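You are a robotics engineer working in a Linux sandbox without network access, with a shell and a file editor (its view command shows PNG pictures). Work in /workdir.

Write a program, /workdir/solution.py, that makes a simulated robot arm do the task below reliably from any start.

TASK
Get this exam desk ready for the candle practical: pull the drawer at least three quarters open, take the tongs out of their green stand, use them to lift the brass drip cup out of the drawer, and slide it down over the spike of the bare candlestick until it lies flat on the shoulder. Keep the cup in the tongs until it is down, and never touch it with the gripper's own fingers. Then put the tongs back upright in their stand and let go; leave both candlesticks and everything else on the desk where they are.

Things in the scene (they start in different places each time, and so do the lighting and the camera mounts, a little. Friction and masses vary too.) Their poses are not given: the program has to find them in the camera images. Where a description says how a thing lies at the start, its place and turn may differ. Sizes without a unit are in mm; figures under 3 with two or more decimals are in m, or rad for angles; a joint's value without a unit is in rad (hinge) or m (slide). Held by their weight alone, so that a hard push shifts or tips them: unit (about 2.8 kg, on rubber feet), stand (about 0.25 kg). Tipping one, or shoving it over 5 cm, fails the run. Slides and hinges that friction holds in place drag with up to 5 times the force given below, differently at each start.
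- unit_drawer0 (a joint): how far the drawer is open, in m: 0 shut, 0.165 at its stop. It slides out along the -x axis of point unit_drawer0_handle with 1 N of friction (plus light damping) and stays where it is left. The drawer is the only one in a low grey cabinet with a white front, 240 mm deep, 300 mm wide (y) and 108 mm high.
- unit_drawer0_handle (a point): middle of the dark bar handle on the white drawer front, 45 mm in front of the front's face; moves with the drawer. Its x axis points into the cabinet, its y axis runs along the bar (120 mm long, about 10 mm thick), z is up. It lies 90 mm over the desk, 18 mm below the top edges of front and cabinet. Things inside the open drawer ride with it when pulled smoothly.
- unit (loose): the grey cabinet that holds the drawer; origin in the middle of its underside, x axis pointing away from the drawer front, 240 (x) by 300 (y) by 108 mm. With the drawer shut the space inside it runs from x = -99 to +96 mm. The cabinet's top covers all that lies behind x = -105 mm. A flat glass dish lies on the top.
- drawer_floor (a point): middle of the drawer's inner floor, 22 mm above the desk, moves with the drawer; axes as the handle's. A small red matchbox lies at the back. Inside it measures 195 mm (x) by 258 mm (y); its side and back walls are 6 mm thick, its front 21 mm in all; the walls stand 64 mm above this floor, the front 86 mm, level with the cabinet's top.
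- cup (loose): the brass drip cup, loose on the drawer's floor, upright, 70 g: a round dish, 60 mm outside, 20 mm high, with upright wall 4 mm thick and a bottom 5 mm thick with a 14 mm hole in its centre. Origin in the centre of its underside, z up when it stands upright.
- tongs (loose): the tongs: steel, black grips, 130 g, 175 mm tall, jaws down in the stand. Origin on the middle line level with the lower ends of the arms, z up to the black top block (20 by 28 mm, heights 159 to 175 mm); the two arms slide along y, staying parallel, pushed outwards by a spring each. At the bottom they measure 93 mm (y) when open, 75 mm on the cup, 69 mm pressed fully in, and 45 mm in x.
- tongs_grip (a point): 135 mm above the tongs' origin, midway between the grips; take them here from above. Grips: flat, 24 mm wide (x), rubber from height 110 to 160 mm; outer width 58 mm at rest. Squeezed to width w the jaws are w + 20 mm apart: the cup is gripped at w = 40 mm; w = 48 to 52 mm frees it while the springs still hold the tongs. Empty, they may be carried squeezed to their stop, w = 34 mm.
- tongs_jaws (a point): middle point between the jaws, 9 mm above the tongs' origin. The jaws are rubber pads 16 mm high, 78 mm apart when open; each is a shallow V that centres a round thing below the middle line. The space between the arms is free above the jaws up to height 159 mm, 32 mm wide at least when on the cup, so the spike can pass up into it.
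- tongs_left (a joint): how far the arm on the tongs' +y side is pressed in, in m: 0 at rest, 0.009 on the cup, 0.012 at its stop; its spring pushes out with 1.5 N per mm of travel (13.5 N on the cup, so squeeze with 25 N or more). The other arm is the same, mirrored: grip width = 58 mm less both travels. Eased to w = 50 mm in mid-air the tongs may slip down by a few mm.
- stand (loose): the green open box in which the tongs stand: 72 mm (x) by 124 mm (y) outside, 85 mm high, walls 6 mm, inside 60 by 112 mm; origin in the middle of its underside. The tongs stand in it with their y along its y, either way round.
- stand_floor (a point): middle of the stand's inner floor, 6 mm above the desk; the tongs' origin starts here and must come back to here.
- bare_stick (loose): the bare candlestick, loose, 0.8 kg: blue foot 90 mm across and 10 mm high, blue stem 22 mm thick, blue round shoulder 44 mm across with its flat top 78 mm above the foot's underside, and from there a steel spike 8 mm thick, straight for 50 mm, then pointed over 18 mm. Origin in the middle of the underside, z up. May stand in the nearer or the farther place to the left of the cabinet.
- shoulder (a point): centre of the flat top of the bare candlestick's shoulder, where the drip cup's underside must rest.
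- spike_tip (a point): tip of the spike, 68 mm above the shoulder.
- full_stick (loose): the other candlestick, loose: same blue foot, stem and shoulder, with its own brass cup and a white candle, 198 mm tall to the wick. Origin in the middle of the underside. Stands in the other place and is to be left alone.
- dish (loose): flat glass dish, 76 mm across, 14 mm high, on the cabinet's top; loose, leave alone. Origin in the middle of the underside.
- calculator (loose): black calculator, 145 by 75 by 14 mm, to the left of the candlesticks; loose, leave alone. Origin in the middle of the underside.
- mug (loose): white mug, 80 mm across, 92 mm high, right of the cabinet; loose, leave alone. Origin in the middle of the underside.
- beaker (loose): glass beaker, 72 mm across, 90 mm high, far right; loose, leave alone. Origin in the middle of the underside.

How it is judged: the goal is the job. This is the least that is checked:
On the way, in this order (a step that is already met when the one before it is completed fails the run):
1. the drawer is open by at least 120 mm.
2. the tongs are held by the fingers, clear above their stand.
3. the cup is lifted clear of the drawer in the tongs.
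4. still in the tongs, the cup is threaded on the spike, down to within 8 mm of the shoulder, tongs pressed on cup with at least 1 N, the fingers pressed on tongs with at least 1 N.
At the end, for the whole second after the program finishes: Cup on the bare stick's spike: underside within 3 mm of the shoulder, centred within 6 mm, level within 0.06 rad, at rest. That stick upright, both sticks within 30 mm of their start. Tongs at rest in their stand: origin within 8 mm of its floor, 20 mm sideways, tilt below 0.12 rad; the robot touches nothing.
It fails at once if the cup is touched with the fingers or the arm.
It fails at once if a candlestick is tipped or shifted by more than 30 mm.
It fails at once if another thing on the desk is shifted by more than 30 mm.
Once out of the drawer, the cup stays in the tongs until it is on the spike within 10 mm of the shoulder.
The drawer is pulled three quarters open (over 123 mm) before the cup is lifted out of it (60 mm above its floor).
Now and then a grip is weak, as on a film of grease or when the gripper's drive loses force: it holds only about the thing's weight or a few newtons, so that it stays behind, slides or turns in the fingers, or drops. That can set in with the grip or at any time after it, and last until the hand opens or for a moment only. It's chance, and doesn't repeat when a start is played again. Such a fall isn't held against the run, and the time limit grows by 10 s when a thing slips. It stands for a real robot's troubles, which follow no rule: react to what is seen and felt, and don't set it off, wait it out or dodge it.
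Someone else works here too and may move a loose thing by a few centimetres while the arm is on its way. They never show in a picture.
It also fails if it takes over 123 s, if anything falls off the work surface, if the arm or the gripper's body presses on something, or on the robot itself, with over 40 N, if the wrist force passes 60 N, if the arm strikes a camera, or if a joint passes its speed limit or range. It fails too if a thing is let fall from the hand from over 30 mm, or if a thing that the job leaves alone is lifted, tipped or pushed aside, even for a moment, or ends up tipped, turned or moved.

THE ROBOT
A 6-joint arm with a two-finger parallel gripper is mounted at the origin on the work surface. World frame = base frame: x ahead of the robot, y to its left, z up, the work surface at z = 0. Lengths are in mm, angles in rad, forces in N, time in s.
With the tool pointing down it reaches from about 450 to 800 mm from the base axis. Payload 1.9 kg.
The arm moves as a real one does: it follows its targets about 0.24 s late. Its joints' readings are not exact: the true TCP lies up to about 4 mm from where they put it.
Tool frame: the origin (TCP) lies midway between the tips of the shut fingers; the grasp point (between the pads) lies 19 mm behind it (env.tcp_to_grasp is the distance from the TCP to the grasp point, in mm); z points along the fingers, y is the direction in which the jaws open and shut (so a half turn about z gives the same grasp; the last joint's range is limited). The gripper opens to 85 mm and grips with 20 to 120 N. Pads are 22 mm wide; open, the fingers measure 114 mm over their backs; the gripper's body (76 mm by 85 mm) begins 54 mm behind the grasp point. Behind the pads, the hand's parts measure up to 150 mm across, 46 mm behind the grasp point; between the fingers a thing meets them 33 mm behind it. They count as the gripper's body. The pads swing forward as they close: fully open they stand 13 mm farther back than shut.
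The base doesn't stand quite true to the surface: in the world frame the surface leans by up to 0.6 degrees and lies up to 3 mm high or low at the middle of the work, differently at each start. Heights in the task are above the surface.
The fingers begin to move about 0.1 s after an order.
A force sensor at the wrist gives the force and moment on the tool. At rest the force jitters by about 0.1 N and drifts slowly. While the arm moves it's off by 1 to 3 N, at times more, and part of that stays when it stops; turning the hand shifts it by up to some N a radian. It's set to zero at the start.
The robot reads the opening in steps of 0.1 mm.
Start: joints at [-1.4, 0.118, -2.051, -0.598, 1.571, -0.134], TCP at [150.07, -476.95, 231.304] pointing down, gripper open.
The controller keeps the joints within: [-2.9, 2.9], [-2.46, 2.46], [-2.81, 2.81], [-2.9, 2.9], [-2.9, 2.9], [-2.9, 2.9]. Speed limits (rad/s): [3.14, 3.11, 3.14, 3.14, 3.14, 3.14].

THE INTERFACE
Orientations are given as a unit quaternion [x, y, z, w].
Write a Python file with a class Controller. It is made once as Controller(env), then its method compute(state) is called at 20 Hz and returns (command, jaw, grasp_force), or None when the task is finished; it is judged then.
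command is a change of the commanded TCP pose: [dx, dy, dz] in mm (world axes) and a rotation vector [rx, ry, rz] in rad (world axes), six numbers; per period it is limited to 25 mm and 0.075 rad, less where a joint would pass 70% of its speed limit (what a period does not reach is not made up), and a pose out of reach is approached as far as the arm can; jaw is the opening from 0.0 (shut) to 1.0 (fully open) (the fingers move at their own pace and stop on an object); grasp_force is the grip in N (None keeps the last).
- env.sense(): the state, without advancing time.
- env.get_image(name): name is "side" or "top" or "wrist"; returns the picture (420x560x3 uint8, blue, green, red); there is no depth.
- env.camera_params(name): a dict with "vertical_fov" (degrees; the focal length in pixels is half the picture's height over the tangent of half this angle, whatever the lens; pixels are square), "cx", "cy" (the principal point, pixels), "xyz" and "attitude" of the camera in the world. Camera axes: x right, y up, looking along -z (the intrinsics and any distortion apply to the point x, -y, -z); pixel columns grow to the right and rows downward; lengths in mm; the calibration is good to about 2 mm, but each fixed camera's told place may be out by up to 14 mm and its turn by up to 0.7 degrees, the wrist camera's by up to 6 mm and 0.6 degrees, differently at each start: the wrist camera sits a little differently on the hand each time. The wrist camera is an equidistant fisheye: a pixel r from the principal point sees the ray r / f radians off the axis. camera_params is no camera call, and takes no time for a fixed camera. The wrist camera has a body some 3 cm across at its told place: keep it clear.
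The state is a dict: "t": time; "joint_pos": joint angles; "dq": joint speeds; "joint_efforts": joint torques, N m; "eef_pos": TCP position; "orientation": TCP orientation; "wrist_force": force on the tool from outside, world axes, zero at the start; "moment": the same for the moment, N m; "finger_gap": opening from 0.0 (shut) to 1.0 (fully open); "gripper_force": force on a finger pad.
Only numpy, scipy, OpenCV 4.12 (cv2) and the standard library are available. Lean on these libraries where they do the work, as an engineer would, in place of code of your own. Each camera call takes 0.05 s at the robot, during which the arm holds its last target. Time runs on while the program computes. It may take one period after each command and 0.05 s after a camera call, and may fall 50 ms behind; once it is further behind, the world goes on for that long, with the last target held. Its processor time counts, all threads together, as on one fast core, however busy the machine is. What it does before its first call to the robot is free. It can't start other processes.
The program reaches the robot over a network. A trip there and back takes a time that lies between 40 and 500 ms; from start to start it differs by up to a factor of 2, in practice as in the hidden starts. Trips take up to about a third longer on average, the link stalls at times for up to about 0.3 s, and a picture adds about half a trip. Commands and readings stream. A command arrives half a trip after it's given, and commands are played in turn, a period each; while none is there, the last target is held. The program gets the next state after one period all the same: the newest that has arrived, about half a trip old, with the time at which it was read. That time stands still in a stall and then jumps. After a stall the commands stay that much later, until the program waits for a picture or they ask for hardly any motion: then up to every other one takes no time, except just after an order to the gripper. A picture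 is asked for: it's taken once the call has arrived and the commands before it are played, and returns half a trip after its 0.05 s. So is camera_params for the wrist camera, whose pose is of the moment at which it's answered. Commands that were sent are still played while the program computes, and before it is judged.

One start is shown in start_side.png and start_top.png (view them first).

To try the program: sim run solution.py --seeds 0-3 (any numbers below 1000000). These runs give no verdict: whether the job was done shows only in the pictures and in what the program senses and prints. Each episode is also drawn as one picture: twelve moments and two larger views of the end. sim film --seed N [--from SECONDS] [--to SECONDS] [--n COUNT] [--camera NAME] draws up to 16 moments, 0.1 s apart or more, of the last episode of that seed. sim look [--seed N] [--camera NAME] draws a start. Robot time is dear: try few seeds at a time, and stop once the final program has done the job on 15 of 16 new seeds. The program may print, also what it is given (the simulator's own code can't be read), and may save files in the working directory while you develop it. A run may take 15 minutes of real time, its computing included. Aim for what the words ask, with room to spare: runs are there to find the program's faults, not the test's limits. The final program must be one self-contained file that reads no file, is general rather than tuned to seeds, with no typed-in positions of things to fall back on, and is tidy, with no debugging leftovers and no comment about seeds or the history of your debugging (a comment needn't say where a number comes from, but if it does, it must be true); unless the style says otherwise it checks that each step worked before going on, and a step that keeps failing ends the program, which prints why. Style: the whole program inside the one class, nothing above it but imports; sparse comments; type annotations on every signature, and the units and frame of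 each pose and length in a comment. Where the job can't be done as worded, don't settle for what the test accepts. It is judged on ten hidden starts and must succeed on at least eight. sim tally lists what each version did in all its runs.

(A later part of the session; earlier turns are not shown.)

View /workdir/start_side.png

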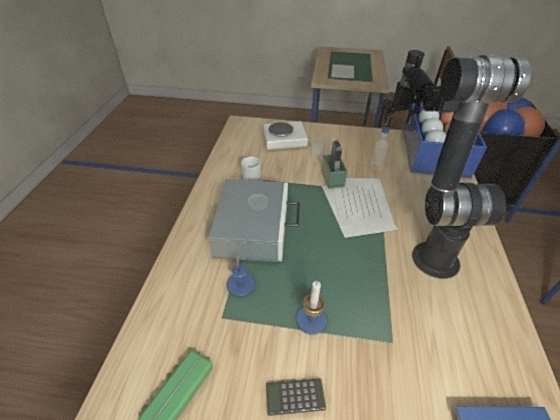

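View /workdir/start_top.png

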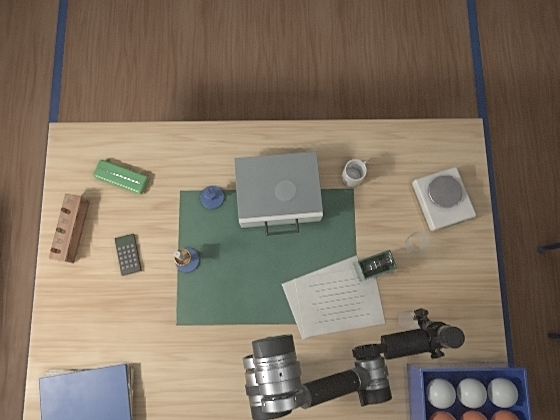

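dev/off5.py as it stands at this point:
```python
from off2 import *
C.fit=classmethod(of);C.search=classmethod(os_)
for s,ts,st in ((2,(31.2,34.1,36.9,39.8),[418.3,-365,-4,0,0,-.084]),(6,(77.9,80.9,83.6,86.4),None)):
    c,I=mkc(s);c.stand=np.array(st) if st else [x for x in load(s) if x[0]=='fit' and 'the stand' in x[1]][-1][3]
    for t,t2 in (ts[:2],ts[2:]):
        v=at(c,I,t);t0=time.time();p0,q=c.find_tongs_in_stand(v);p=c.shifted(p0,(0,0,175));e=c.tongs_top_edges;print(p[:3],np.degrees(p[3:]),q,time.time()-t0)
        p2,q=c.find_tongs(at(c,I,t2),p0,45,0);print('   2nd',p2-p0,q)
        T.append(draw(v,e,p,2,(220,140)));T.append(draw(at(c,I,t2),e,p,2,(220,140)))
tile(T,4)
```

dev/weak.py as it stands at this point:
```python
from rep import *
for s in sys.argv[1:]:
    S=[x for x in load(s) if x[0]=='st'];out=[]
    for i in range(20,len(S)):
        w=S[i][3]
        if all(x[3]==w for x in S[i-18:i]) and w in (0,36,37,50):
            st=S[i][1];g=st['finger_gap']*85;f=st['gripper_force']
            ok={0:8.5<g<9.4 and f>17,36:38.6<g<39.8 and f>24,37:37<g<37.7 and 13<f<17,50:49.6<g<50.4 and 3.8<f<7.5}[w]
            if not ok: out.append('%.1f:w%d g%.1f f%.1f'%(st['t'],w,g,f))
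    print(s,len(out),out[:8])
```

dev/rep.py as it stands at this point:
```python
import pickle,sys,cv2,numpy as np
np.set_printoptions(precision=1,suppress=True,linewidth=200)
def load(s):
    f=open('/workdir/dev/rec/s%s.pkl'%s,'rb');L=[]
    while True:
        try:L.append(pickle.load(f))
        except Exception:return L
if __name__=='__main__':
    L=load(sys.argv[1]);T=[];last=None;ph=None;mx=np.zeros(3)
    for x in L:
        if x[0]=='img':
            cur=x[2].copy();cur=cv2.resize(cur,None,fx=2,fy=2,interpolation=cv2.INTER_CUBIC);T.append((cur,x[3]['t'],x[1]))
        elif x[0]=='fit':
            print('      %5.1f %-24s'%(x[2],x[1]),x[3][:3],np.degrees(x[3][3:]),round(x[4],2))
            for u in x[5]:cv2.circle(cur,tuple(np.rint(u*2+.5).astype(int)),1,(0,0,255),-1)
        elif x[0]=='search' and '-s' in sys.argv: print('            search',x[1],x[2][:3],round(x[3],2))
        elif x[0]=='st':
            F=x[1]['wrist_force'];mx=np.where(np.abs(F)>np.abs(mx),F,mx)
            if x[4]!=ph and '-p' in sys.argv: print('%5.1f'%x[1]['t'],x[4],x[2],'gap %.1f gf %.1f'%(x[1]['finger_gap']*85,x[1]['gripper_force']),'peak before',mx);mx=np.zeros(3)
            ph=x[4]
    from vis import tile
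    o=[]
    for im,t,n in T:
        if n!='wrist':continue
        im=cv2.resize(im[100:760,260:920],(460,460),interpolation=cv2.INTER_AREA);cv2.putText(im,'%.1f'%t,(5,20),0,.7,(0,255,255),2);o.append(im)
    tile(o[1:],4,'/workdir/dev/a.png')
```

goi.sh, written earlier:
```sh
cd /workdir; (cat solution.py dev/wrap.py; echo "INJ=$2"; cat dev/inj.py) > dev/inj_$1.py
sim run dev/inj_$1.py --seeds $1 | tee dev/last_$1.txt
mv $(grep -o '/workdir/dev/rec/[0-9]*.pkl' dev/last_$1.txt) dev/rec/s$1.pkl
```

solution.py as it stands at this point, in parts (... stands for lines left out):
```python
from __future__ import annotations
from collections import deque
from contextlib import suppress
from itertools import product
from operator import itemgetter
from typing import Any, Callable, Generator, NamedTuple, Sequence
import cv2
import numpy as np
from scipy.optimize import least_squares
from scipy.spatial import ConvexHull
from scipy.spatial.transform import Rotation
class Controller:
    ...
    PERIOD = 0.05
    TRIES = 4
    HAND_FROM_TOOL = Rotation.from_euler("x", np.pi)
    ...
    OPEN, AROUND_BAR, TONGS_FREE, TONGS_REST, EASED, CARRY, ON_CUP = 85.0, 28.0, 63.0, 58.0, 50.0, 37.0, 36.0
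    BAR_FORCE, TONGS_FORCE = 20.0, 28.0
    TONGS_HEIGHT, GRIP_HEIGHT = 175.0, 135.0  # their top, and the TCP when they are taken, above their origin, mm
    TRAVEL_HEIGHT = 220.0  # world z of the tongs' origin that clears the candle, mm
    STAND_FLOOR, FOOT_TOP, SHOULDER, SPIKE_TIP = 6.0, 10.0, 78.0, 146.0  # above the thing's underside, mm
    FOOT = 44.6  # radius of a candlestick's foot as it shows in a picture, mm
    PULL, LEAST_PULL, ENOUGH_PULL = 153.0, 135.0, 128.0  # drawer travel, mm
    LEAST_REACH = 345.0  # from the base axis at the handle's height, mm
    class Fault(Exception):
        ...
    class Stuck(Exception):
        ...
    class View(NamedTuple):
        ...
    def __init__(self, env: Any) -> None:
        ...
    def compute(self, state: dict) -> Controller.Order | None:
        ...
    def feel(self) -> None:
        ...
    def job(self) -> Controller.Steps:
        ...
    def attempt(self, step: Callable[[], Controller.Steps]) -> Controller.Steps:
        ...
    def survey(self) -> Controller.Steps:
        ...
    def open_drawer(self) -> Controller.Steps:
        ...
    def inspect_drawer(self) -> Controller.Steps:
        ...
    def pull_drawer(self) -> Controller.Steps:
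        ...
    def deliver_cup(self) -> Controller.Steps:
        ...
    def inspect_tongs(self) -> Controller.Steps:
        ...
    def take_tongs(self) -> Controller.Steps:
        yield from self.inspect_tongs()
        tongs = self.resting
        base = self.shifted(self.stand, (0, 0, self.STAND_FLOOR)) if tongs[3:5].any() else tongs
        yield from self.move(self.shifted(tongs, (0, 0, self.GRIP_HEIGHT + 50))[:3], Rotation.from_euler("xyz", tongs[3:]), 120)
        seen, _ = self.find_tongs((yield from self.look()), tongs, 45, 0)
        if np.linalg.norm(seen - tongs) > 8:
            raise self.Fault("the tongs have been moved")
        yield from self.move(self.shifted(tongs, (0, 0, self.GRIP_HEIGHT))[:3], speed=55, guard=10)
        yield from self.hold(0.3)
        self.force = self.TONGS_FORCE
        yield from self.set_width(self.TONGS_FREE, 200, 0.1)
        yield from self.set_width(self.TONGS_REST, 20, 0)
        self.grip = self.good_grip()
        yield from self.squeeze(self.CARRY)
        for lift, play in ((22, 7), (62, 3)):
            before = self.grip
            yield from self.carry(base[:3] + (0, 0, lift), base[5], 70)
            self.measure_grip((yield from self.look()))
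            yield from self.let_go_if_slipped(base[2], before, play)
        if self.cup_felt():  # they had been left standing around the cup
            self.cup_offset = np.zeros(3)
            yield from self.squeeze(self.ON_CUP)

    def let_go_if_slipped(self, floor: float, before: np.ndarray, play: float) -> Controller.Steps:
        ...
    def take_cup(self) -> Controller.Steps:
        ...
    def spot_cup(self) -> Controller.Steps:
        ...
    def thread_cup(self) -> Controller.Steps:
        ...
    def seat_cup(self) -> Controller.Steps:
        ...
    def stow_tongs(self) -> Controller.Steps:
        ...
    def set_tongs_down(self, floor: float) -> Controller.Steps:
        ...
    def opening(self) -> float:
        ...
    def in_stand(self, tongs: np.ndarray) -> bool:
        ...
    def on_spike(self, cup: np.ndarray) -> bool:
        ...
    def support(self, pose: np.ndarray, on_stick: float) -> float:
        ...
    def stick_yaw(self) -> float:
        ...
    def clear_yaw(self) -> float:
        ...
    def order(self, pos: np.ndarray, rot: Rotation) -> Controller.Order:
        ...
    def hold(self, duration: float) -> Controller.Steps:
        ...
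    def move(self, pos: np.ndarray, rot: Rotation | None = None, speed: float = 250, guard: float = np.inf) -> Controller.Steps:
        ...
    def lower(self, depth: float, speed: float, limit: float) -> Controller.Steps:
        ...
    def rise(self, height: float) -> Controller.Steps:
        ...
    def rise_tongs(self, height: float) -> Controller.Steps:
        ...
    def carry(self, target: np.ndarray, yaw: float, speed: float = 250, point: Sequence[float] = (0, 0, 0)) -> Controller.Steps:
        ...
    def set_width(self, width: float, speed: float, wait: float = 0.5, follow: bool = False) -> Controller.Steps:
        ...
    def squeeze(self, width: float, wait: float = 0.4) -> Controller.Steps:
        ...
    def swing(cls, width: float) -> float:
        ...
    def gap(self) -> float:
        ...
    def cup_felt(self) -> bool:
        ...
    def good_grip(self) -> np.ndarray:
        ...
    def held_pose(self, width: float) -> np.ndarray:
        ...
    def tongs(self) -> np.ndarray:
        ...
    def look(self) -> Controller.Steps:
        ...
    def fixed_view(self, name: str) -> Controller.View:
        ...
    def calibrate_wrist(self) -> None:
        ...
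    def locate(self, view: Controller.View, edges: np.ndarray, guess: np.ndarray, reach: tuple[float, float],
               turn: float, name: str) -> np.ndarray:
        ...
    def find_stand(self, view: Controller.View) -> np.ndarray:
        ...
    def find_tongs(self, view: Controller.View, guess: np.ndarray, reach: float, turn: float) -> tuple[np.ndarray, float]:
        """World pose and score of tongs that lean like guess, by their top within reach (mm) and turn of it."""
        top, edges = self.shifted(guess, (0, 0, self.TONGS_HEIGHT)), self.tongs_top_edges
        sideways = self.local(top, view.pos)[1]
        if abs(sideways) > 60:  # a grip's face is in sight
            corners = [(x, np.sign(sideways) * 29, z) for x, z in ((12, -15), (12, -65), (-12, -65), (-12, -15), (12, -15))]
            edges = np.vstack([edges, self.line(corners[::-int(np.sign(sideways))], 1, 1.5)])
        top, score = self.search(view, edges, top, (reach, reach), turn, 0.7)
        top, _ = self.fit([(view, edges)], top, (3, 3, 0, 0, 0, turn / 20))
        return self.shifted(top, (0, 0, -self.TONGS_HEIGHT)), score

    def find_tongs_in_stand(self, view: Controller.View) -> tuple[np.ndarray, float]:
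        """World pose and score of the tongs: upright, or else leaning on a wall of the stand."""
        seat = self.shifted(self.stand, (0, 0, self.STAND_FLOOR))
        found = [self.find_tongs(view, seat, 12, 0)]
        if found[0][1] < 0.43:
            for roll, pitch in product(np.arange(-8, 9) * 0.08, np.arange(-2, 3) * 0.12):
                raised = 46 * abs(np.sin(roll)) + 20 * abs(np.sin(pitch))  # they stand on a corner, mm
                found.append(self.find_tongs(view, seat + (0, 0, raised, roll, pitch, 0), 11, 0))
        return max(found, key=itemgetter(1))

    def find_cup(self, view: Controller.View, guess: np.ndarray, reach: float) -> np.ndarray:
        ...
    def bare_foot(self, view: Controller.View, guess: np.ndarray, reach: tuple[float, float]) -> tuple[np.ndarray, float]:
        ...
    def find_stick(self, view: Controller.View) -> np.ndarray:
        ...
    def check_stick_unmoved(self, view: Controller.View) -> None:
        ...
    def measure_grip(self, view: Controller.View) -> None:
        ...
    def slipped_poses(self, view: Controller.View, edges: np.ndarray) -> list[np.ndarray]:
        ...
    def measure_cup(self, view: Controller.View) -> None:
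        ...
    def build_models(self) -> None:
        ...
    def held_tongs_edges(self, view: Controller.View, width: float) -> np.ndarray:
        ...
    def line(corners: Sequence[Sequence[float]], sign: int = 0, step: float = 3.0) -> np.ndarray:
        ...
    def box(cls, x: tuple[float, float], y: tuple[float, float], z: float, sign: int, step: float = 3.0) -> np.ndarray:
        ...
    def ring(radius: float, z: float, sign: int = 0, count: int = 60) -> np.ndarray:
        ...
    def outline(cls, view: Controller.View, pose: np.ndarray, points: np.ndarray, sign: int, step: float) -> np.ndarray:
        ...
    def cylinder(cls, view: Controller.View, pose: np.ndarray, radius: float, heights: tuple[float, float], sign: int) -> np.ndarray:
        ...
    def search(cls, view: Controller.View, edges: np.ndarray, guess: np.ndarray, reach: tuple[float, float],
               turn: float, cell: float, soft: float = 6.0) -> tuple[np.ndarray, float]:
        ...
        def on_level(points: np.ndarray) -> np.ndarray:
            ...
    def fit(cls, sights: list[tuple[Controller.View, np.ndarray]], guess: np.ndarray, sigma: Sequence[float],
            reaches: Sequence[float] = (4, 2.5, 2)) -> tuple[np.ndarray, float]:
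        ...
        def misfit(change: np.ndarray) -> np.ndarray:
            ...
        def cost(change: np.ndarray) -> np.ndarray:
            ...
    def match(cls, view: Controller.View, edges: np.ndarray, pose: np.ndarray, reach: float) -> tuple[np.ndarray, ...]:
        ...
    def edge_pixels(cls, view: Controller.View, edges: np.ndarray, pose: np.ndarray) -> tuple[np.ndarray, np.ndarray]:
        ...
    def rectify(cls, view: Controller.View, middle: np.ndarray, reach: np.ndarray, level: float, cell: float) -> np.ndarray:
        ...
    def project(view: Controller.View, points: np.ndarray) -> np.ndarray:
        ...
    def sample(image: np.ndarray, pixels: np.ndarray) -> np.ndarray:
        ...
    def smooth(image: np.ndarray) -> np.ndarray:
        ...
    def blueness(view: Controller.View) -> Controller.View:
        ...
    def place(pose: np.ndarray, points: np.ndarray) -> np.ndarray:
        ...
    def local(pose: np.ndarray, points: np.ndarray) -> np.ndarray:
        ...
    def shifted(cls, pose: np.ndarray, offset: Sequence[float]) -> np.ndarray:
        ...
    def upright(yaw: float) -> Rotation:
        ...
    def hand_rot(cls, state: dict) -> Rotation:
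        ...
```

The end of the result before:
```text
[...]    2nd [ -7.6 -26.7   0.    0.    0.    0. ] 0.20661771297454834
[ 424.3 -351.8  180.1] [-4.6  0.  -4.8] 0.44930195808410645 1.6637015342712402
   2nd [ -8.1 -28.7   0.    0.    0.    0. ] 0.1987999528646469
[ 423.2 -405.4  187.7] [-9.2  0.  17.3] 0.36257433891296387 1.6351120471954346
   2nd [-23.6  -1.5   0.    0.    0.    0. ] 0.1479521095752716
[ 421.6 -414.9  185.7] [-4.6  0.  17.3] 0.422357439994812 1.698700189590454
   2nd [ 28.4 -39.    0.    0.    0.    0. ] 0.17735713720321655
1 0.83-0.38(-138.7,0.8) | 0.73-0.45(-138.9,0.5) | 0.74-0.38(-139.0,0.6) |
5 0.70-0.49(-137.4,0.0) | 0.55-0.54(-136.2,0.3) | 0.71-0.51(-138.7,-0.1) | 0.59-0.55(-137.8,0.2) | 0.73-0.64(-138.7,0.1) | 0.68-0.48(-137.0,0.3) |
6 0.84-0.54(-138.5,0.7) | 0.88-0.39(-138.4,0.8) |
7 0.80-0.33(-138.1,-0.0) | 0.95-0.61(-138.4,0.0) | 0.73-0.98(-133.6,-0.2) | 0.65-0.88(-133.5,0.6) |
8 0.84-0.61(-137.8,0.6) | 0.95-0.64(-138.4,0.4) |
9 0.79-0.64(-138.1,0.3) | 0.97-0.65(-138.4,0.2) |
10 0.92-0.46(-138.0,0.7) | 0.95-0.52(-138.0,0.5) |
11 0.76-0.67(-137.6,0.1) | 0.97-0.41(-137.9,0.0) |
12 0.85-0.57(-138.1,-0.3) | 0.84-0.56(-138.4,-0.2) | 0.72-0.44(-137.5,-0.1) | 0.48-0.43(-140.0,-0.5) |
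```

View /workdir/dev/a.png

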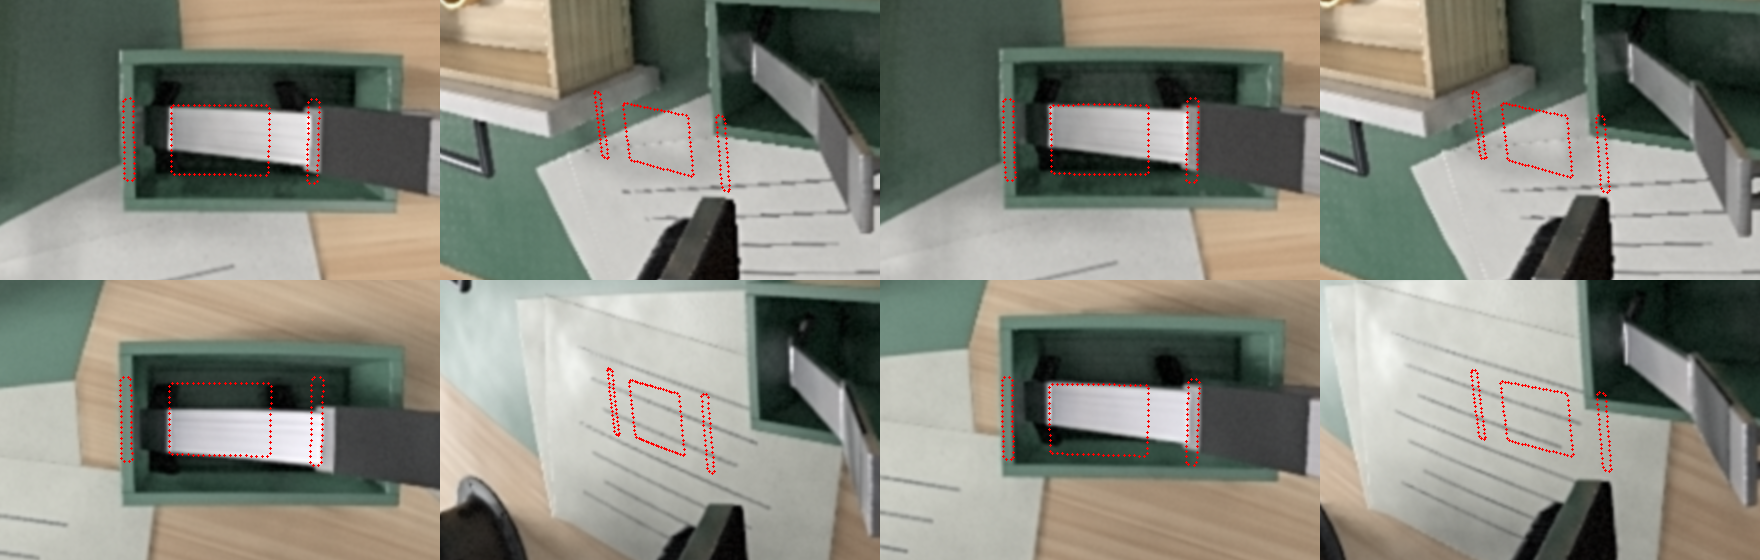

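```bash
cd /workdir; python3 - <<'E'
s=open('solution.py').read()
def rep(a,b):
    global s
    assert a in s,a
    s=s.replace(a,b)
rep("""        sideways = self.local(top, view.pos)[1]
        if abs(sideways) > 60:  # a grip's face is in sight
            corners = [(x, np.sign(sideways) * 29, z) for x, z in ((12, -15), (12, -65), (-12, -65), (-12, -15), (12, -15))]
            edges = np.vstack([edges, self.line(corners[::-int(np.sign(sideways))], 1, 1.5)])
""","""        sideways = self.local(top, view.pos)[1]
        if abs(sideways) > 60:  # a grip's face is in sight
            side = int(np.sign(sideways))
            corners = [(x, side * 29, z) for x, z in ((12, -15), (12, -65), (-12, -65), (-12, -15), (12, -15))]
            edges = np.vstack([edges, self.line(corners[::side], 0, 1.5), self.line(corners[3:][::side], 1, 0.7)])
""")
rep("""            for roll, pitch in product(np.arange(-8, 9) * 0.08, np.arange(-2, 3) * 0.12):
""","""            # From smaller leans than these they fall back upright.
            leans = [*product(np.arange(0.36, 0.7, 0.04), (-0.08, 0, 0.08)), *product([0], np.arange(0.14, 0.4, 0.06))]
            for roll, pitch in np.vstack([leans, np.negative(leans)]):
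""")
open('solution.py','w').write(s)
E
python3 dev/off5.py
```

View /workdir/dev/a.png

```text
[ 412.7 -444.1  176.7] [29.8  0.  -4.8] 0.5486725568771362 1.3406882286071777
   2nd [3.4 0.7 0.  0.  0.  0. ] 0.4554741084575653
[ 413.8 -444.2  176.7] [29.8  0.  -4.8] 0.5114033818244934 1.3446853160858154
   2nd [ 1.7 -0.2  0.   0.   0.   0. ] 0.46560123562812805
[ 445.4 -504.8  182.3] [29.8  0.  17.3] 0.4979502260684967 1.3626759052276611
   2nd [4.4 1.1 0.  0.  0.  0. ] 0.41597482562065125
[ 445.4 -505.3  182.3] [29.8  0.  17.3] 0.44857627153396606 1.3299202919006348
   2nd [5.3 3.3 0.  0.  0.  0. ] 0.4246949553489685
```

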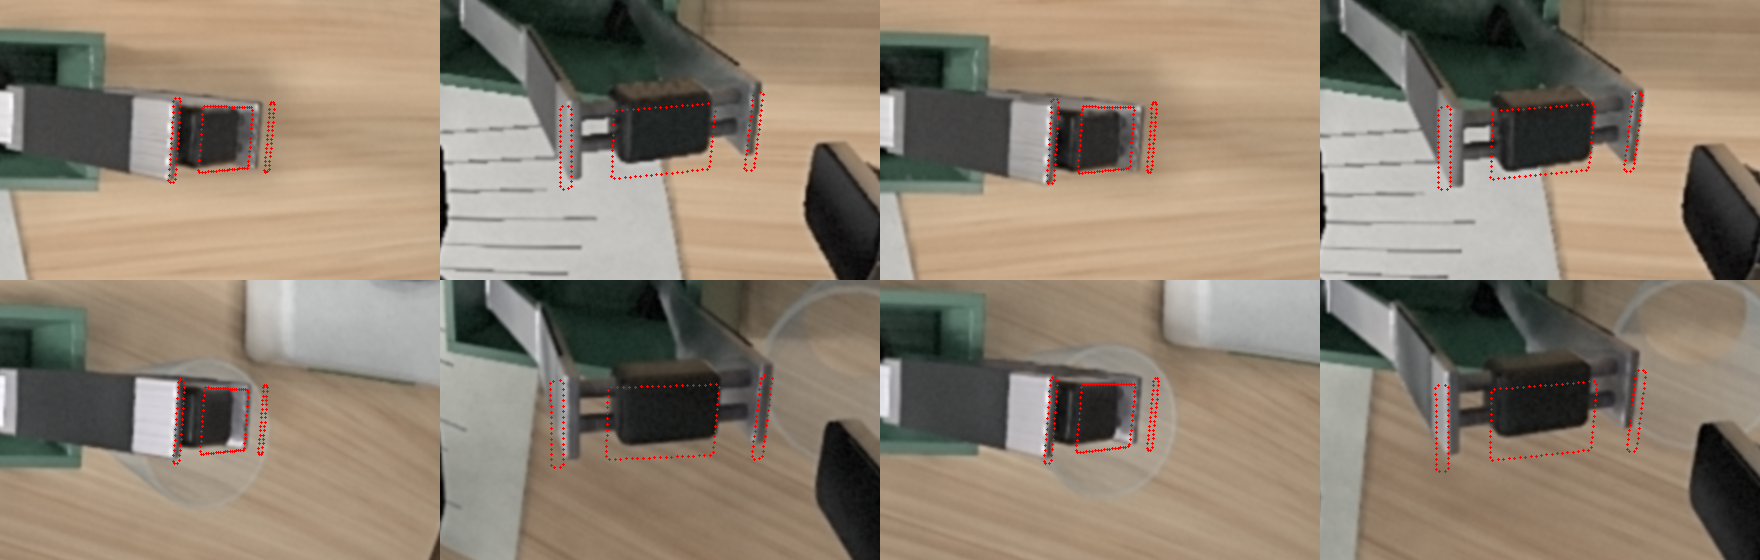

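```bash
cd /workdir; python3 - <<'E'
s=open('solution.py').read()
def rep(a,b):
    global s
    assert a in s,a
    s=s.replace(a,b)
rep("""        sideways = self.local(top, view.pos)[1]
""","""        sideways, sigma = self.local(top, view.pos)[1], (3, 3, 0, 0, 0, turn / 20)
""")
rep("""            side = int(np.sign(sideways))
""","""            side, sigma = int(np.sign(sideways)), (5, 5, 5, 0.08, 0.02, 0.02)
""")
rep("top, (3, 3, 0, 0, 0, turn / 20))","top, sigma, (6, 3, 2))")
rep("if np.linalg.norm(seen - tongs) > 8:","if np.linalg.norm(seen - tongs) > 9:")
open('solution.py','w').write(s)
E
python3 dev/off5.py
bash dev/goi.sh 2 "[('take_tongs/carry',1.75,'jaw',60,2.0)]" > dev/o1 &
bash dev/goi.sh 6 "[('stow_tongs/set_tongs_down',.1,'jaw',62,1.)]" > dev/o3 & wait; cat dev/o[13]
```

```text
[ 412.2 -445.1  170.1] [33.8 -1.3 -4.9] 0.5486725568771362 1.6280221939086914
   2nd [-4.2  1.6 -0.3  0.   0.   0. ] 0.5816031098365784
[ 412.3 -445.   170. ] [33.9 -1.7 -5.3] 0.5114033818244934 1.623793125152588
   2nd [-4.8  1.2 -0.3  0.   0.   0. ] 0.605201244354248
[ 447.4 -502.9  183.4] [31.9  0.  20. ] 0.4979502260684967 1.6215593814849854
   2nd [ 2.7 -3.7  0.   0.   0.   0. ] 0.38518279790878296
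[ 445.6 -506.7  172.4] [35.5  0.6 17.4] 0.44857627153396606 1.5865414142608643
   2nd [-0.3  2.3 -0.6 -0.   0.   0. ] 0.5892693400382996
seed 2: ran (117.84 s, 6.08 s of it while the program computed)
  peaks (forces smoothed over 0.04 s; joint_speed as a share of its limit): {'wrist_N': 16.5, 'joint_speed': 0.48}
  printed:
    rec /workdir/dev/rec/15366334374.pkl
    inject ['take_tongs/carry', 1.75, 'jaw', 60, 2.0] 28.4667 [ 420. -367.  202.]
    29.3 s, take_tongs: the tongs are no longer in the fingers
    59.6 s, deliver_cup: the cup is not in the jaws
    72.7 s, deliver_cup: the tongs have slipped in the fingers
    Done: the cup lies on the shoulder and the tongs are in their stand.
seed 2 drawn, picture: /workdir/pics/film_42_2.png
1 run
seed 6: ran (102.96 s, 7.28 s of it while the program computed)
  peaks (forces smoothed over 0.04 s; joint_speed as a share of its limit): {'wrist_N': 18.75, 'joint_speed': 0.66}
  printed:
    rec /workdir/dev/rec/15366323568.pkl
    inject ['stow_tongs/set_tongs_down', 0.1, 'jaw', 62, 1.0] 66.975 [ 420. -413.  208.]
    75.2 s, stow_tongs: the tongs do not stand straight
    Done: the cup lies on the shoulder and the tongs are in their stand.
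seed 6 drawn, picture: /workdir/pics/film_43_6.png
1 run
```

```bash
cd /workdir; python3 dev/weak.py 2; python3 dev/rep.py 2 -p | awk '$1>29 && $1<80' | grep -v -E "set_width|/rise/|find_tongs|find_stand" | awk '/measure_grip/{if($1==t)next;t=$1}{print}' | cut -c1-150; python3 - <<'E'
import sys;sys.path.insert(0,'dev')
from rep import *
for x in load(2):
    if x[0]=='st' and 54<x[1]['t']<59.7: print('%.2f z%.0f g%.1f f%.1f fz%.1f'%(x[1]['t'],x[1]['eef_pos'][2],x[1]['finger_gap']*85,x[1]['gripper_force'],x[1]['wrist_force'][2]),end=' | ')
a=cv2.imread('dev/a.png')[920:460*6];cv2.imwrite('dev/a.png',cv2.resize(a,None,fx=.85,fy=.85,interpolation=cv2.INTER_AREA))
E
```

View /workdir/dev/a.png

```text
2 271 ['29.3:w37 g60.0 f0.0', '29.3:w37 g60.0 f0.0', '29.4:w37 g60.0 f0.0', '29.5:w37 g60.0 f0.0', '29.5:w37 g60.0 f0.0', '29.5:w37 g60.0 f0.0', '58.7:w36 g38.5 f29.0', '58.8:w36 g38.5 f29.0']
 29.6 deliver_cup/take_tongs/inspect_tongs/move [ 418.4 -366.9  221.6] gap 60.0 gf 0.0 peak before [-0.2  0.6  0.3]
 30.1 deliver_cup/take_tongs/inspect_tongs/look/hold [ 365.  -362.9  221.6] gap 60.0 gf 0.0 peak before [-0.9 -0.6 -1.4]
       31.2 locate:the stand         [ 418.2 -365.6   -4.2] [ 0.   0.  -4.9] 0.88
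 30.6 deliver_cup/take_tongs/move [ 365.3 -363.5  221.4] gap 60.0 gf 0.0 peak before [ 0.9  1.2 -1.1]
 34.1 deliver_cup/take_tongs/look/hold [ 411.6 -450.6  178.3] gap 76.0 gf 0.0 peak before [-1.7  1.   2. ]
 34.5 deliver_cup/take_tongs/move [ 411.6 -450.5  178.1] gap 85.0 gf 0.0 peak before [2.2 0.9 1.5]
 36.1 deliver_cup/take_tongs/hold [ 414.9 -422.9  136.9] gap 85.0 gf 0.0 peak before [-1.   0.7  1.2]
 38.4 deliver_cup/take_tongs/carry/move [ 414.9 -422.5  140.3] gap 40.5 gf 12.8 peak before [-0.4  0.6 -1.4]
 39.4 deliver_cup/take_tongs/look/hold [ 418.2 -365.6  162. ] gap 37.3 gf 15.1 peak before [-0.4 -0.7 -1.8]
       40.3 measure_grip             [  -2.7    0.4 -139.2] [0.2 0.9 0. ] 0.78
 39.8 deliver_cup/take_tongs/carry/move [ 418.2 -365.6  162.6] gap 37.3 gf 15.1 peak before [ 1.1  1.3 -2. ]
 41.2 deliver_cup/take_tongs/look/hold [ 418.8 -365.6  203. ] gap 37.3 gf 15.1 peak before [-0.2  0.7 -1.8]
       42.2 measure_grip             [  -3.2   -0.  -139.1] [0.  1.1 0. ] 0.79
 43.1 deliver_cup/take_cup/spot_cup/carry/move [ 418.9 -364.5  271.5] gap 37.3 gf 15.1 peak before [ 0.3  0.5 -1.5]
 44.4 deliver_cup/take_cup/spot_cup/look/hold [466.4 -64.4 271.5] gap 37.3 gf 15.1 peak before [ 1.7 -2.  -2. ]
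       45.3 measure_grip             [  -3.4    0.7 -139.1] [0.3 1.1 0. ] 0.95
       45.3 find_cup                 [485.9 -33.9  19.4] [ 0.  0. -5.] 0.93
 44.8 deliver_cup/take_cup/carry/move [467.  -63.5 271.5] gap 37.3 gf 15.1 peak before [-1.7  2.  -1.9]
 47.8 deliver_cup/take_cup/look/hold [486.5 -33.9 186.9] gap 48.9 gf 6.8 peak before [-0.4  0.7 -1.2]
       48.7 measure_grip             [  -3.     0.7 -138. ] [0.3 0.8 0. ] 0.95
       48.7 find_cup                 [485.  -35.5  19.4] [ 0.  0. -5.] 0.75
 48.2 deliver_cup/take_cup/carry/move [486.5 -34.1 186.5] gap 50.0 gf 5.9 peak before [ 0.3  0.6 -1.6]
 48.9 deliver_cup/take_cup/lower [486.1 -35.4 183.7] gap 50.0 gf 5.8 peak before [-0.3  0.5 -1.3]
 52.6 deliver_cup/take_cup/move [486.1 -35.4 157.9] gap 50.0 gf 5.8 peak before [-1.1  0.9  5.4]
 53.9 deliver_cup/take_cup/move [486.1 -35.4 162.3] gap 38.9 gf 29.1 peak before [ 0.4  0.8 -2.6]
 54.4 deliver_cup/take_cup/look/hold [486.1 -35.4 181.8] gap 38.9 gf 29.1 peak before [-3.   1.  -4.6]
       55.4 measure_grip             [  -4.2    0.1 -138.9] [0.1 1.3 0. ] 0.83
       55.4 measure_cup              [  -2.6    0.8 -141.5] [0.1 1.3 0. ] 0.81
 56.8 deliver_cup/thread_cup/carry/move [486.4 -35.1 359.3] gap 38.8 gf 29.2 peak before [-3.   1.8 -4.8]
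 58.7 deliver_cup/thread_cup/look/hold [659.7 129.8 359.3] gap 38.6 gf 29.0 peak before [-4.7 -6.  -4.9]
       59.6 measure_grip             [  -2.5   -0.9 -138.9] [-0.3  0.8  0. ] 0.95
       59.6 measure_cup              [   5.8    0.2 -141.4] [-0.3  0.8  0. ] 0.41
 60.1 deliver_cup/take_cup/spot_cup/carry/move [659.6 129.8 359.2] gap 36.9 gf 15.1 peak before [-1.4  2.  -1.7]
 62.0 deliver_cup/take_cup/spot_cup/look/hold [619.3 119.5 358.9] gap 37.0 gf 14.5 peak before [-2.1  2.6 -4.5]
       63.0 measure_grip             [  -1.    -1.2 -141.1] [-0.5  0.6  0. ] 0.65
       63.0 find_cup                 [677.6 112.4  19.4] [ 0.  0. -5.] 0.61
       63.0 find_cup                 [676.3 114.6  -2.6] [ 0.  0. -5.] 0.88
 62.4 deliver_cup/take_cup/carry/move [619.7 119.4 358.9] gap 37.0 gf 15.0 peak before [-2.7  0.7 -4.1]
 67.3 deliver_cup/take_cup/look/hold [676.4 114.9 178.2] gap 49.0 gf 6.3 peak before [-1.4  0.9 -2.5]
       68.3 measure_grip             [  -1.6   -1.7 -151.2] [-0.5  0.4  0. ] 0.81
       68.3 find_cup                 [676.5 117.   -2.6] [ 0.  0. -5.] 0.87
 67.7 deliver_cup/take_cup/carry/move [676.4 115.3 177.8] gap 50.0 gf 5.6 peak before [-0.5  0.9 -1.6]
 68.8 deliver_cup/take_cup/let_go_if_slipped/set_tongs_down/lower [676.8 117.7 173.7] gap 50.0 gf 5.6 peak before [-0.3  0.8 -1.4]
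 71.0 deliver_cup/take_cup/let_go_if_slipped/set_tongs_down/hold [676.8 117.7 150.1] gap 50.0 gf 5.4 peak before [-1.1  1.3  5.3]
 73.2 deliver_cup/take_tongs/inspect_tongs/move [675.9 117.  217.4] gap 85.0 gf 0.0 peak before [-0.3  0.9  0.4]
 73.8 deliver_cup/take_tongs/inspect_tongs/look/hold [635.3  81.6 217.4] gap 85.0 gf 0.0 peak before [ 0.9 -1.1  1. ]
 74.3 deliver_cup/take_tongs/move [636.   82.2 216.8] gap 85.0 gf 0.0 peak before [1.  1.3 1.4]
 75.7 deliver_cup/take_tongs/look/hold [675.3 116.  182.4] gap 85.0 gf 0.0 peak before [-1.2  0.8  0.9]
 76.1 deliver_cup/take_tongs/move [675.3 116.  182.1] gap 85.0 gf 0.0 peak before [-1.9 -1.1 -0.6]
 77.7 deliver_cup/take_tongs/hold [675.3 116.  132.4] gap 85.0 gf 0.0 peak before [0.6 1.6 0.5]
54.03 z162 g38.9 f29.1 fz-2.2 | 54.08 z162 g38.9 f29.7 fz-3.0 | 54.12 z162 g38.9 f28.4 fz0.4 | 54.17 z162 g38.9 f31.7 fz-4.1 | 54.23 z162 g38.9 f30.2 fz-2.3 | 54.27 z162 g38.9 f29.3 fz-0.1 | 54.33 z162 g38.9 f31.3 fz-4.6 | 54.37 z162 g38.9 f29.1 fz-0.0 | 54.42 z162 g38.9 f30.9 fz-3.5 | 54.44 z163 g38.9 f29.2 fz-0.2 | 54.46 z163 g38.9 f29.4 fz-1.6 | 54.51 z163 g38.9 f29.9 fz-2.2 | 54.56 z165 g38.9 f31.1 fz-4.4 | 54.67 z170 g38.9 f29.4 fz-0.7 | 54.73 z172 g38.9 f31.2 fz-4.9 | 54.77 z175 g38.9 f29.5 fz-1.5 | 54.83 z178 g38.9 f29.4 fz0.0 | 55.72 z182 g38.8 f29.5 fz-2.0 | 55.75 z182 g38.9 f29.5 fz-2.7 | 55.77 z182 g38.9 f29.5 fz0.0 | 55.82 z182 g38.9 f29.5 fz-3.8 | 55.86 z182 g38.9 f29.4 fz-0.6 | 55.86 z182 g38.9 f29.4 fz-0.6 | 56.02 z182 g38.8 f29.4 fz-4.6 | 56.08 z182 g38.9 f29.3 fz-1.2 | 56.12 z182 g38.8 f29.3 fz-2.2 | 56.17 z183 g38.8 f29.2 fz-4.2 | 56.22 z183 g38.8 f29.0 fz-1.4 | 56.27 z183 g38.8 f29.3 fz-1.1 | 56.33 z184 g38.8 f29.3 fz-2.1 | 56.38 z185 g38.8 f29.2 fz-4.5 | 56.42 z188 g38.8 f29.1 fz-3.9 | 56.48 z192 g38.8 f29.1 fz-2.0 | 56.52 z197 g38.8 f29.1 fz-3.0 | 56.58 z204 g38.8 f29.0 fz-4.1 | 56.62 z211 g38.8 f29.2 fz-1.2 | 56.67 z220 g38.8 f29.1 fz-4.8 | 56.71 z228 g38.8 f29.0 fz-3.1 | 56.76 z239 g38.8 f29.2 fz-0.8 |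 56.81 z250 g38.8 f29.3 fz-1.8 | 56.88 z266 g38.8 f29.4 fz-3.1 | 56.92 z278 g38.8 f29.1 fz-4.4 | 56.97 z288 g38.6 f28.9 fz-1.6 | 57.02 z299 g38.6 f29.3 fz0.3 | 57.05 z307 g38.6 f29.0 fz-3.3 | 57.07 z310 g38.6 f29.3 fz-1.1 | 57.12 z320 g38.6 f29.1 fz-2.6 | 57.17 z330 g38.6 f28.9 fz-2.6 | 57.27 z345 g38.6 f29.0 fz-1.6 | 57.31 z349 g38.6 f28.8 fz-1.6 | 57.36 z353 g38.6 f29.0 fz-0.1 | 57.42 z355 g38.6 f28.8 fz-2.7 | 57.47 z357 g38.6 f28.8 fz-1.9 | 57.52 z359 g38.6 f29.1 fz0.2 | 57.55 z360 g38.6 f28.8 fz-2.3 | 57.60 z361 g38.6 f29.0 fz-0.1 | 57.64 z361 g38.6 f28.8 fz-2.6 | 57.68 z361 g38.6 f29.0 fz-0.3 | 57.73 z361 g38.6 f29.0 fz-2.9 | 57.79 z361 g38.6 f28.8 fz-2.9 | 57.88 z361 g38.6 f28.9 fz-2.5 | 57.92 z361 g38.6 f29.0 fz-0.6 | 57.97 z361 g38.6 f29.1 fz-2.3 | 58.02 z361 g38.6 f28.9 fz-3.0 | 58.02 z361 g38.6 f28.9 fz-3.3 | 58.12 z361 g38.6 f29.2 fz-2.5 | 58.17 z362 g38.6 f29.0 fz-4.9 | 58.23 z362 g38.6 f28.9 fz-3.3 | 58.25 z362 g38.6 f29.0 fz-3.6 | 58.30 z362 g38.6 f29.0 fz-2.1 | 58.35 z362 g38.6 f29.2 fz0.9 | 58.40 z362 g38.6 f29.0 fz-1.5 | 58.45 z362 g38.6 f29.0 fz-1.4 | 58.52 z362 g38.6 f29.0 fz-1.6 | 58.57 z362 g38.6 f29.5 fz-1.5 | 58.62 z362 g38.6 f29.4 fz-1.5 | 58.67 z362 g38.6 f29.0 fz-1.4 | 58.73 z361 g38.5 f29.0 fz-1.6 | 58.77 z361 g38.5 f29.0 fz-1.8 | 58.83 z361 g38.5 f28.8 fz-2.3 | 58.83 z361 g38.5 f29.0 fz-2.2 | 58.83 z361 g38.5 f29.0 fz-2.2 | 58.88 z361 g38.4 f28.8 fz-2.0 | 58.93 z361 g38.4 f29.1 fz-3.1 | 59.07 z361 g38.3 f28.7 fz-2.0 | 59.07 z361 g38.3 f28.7 fz-2.0 | 59.67 z360 g36.3 f16.3 fz-0.6 |
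```

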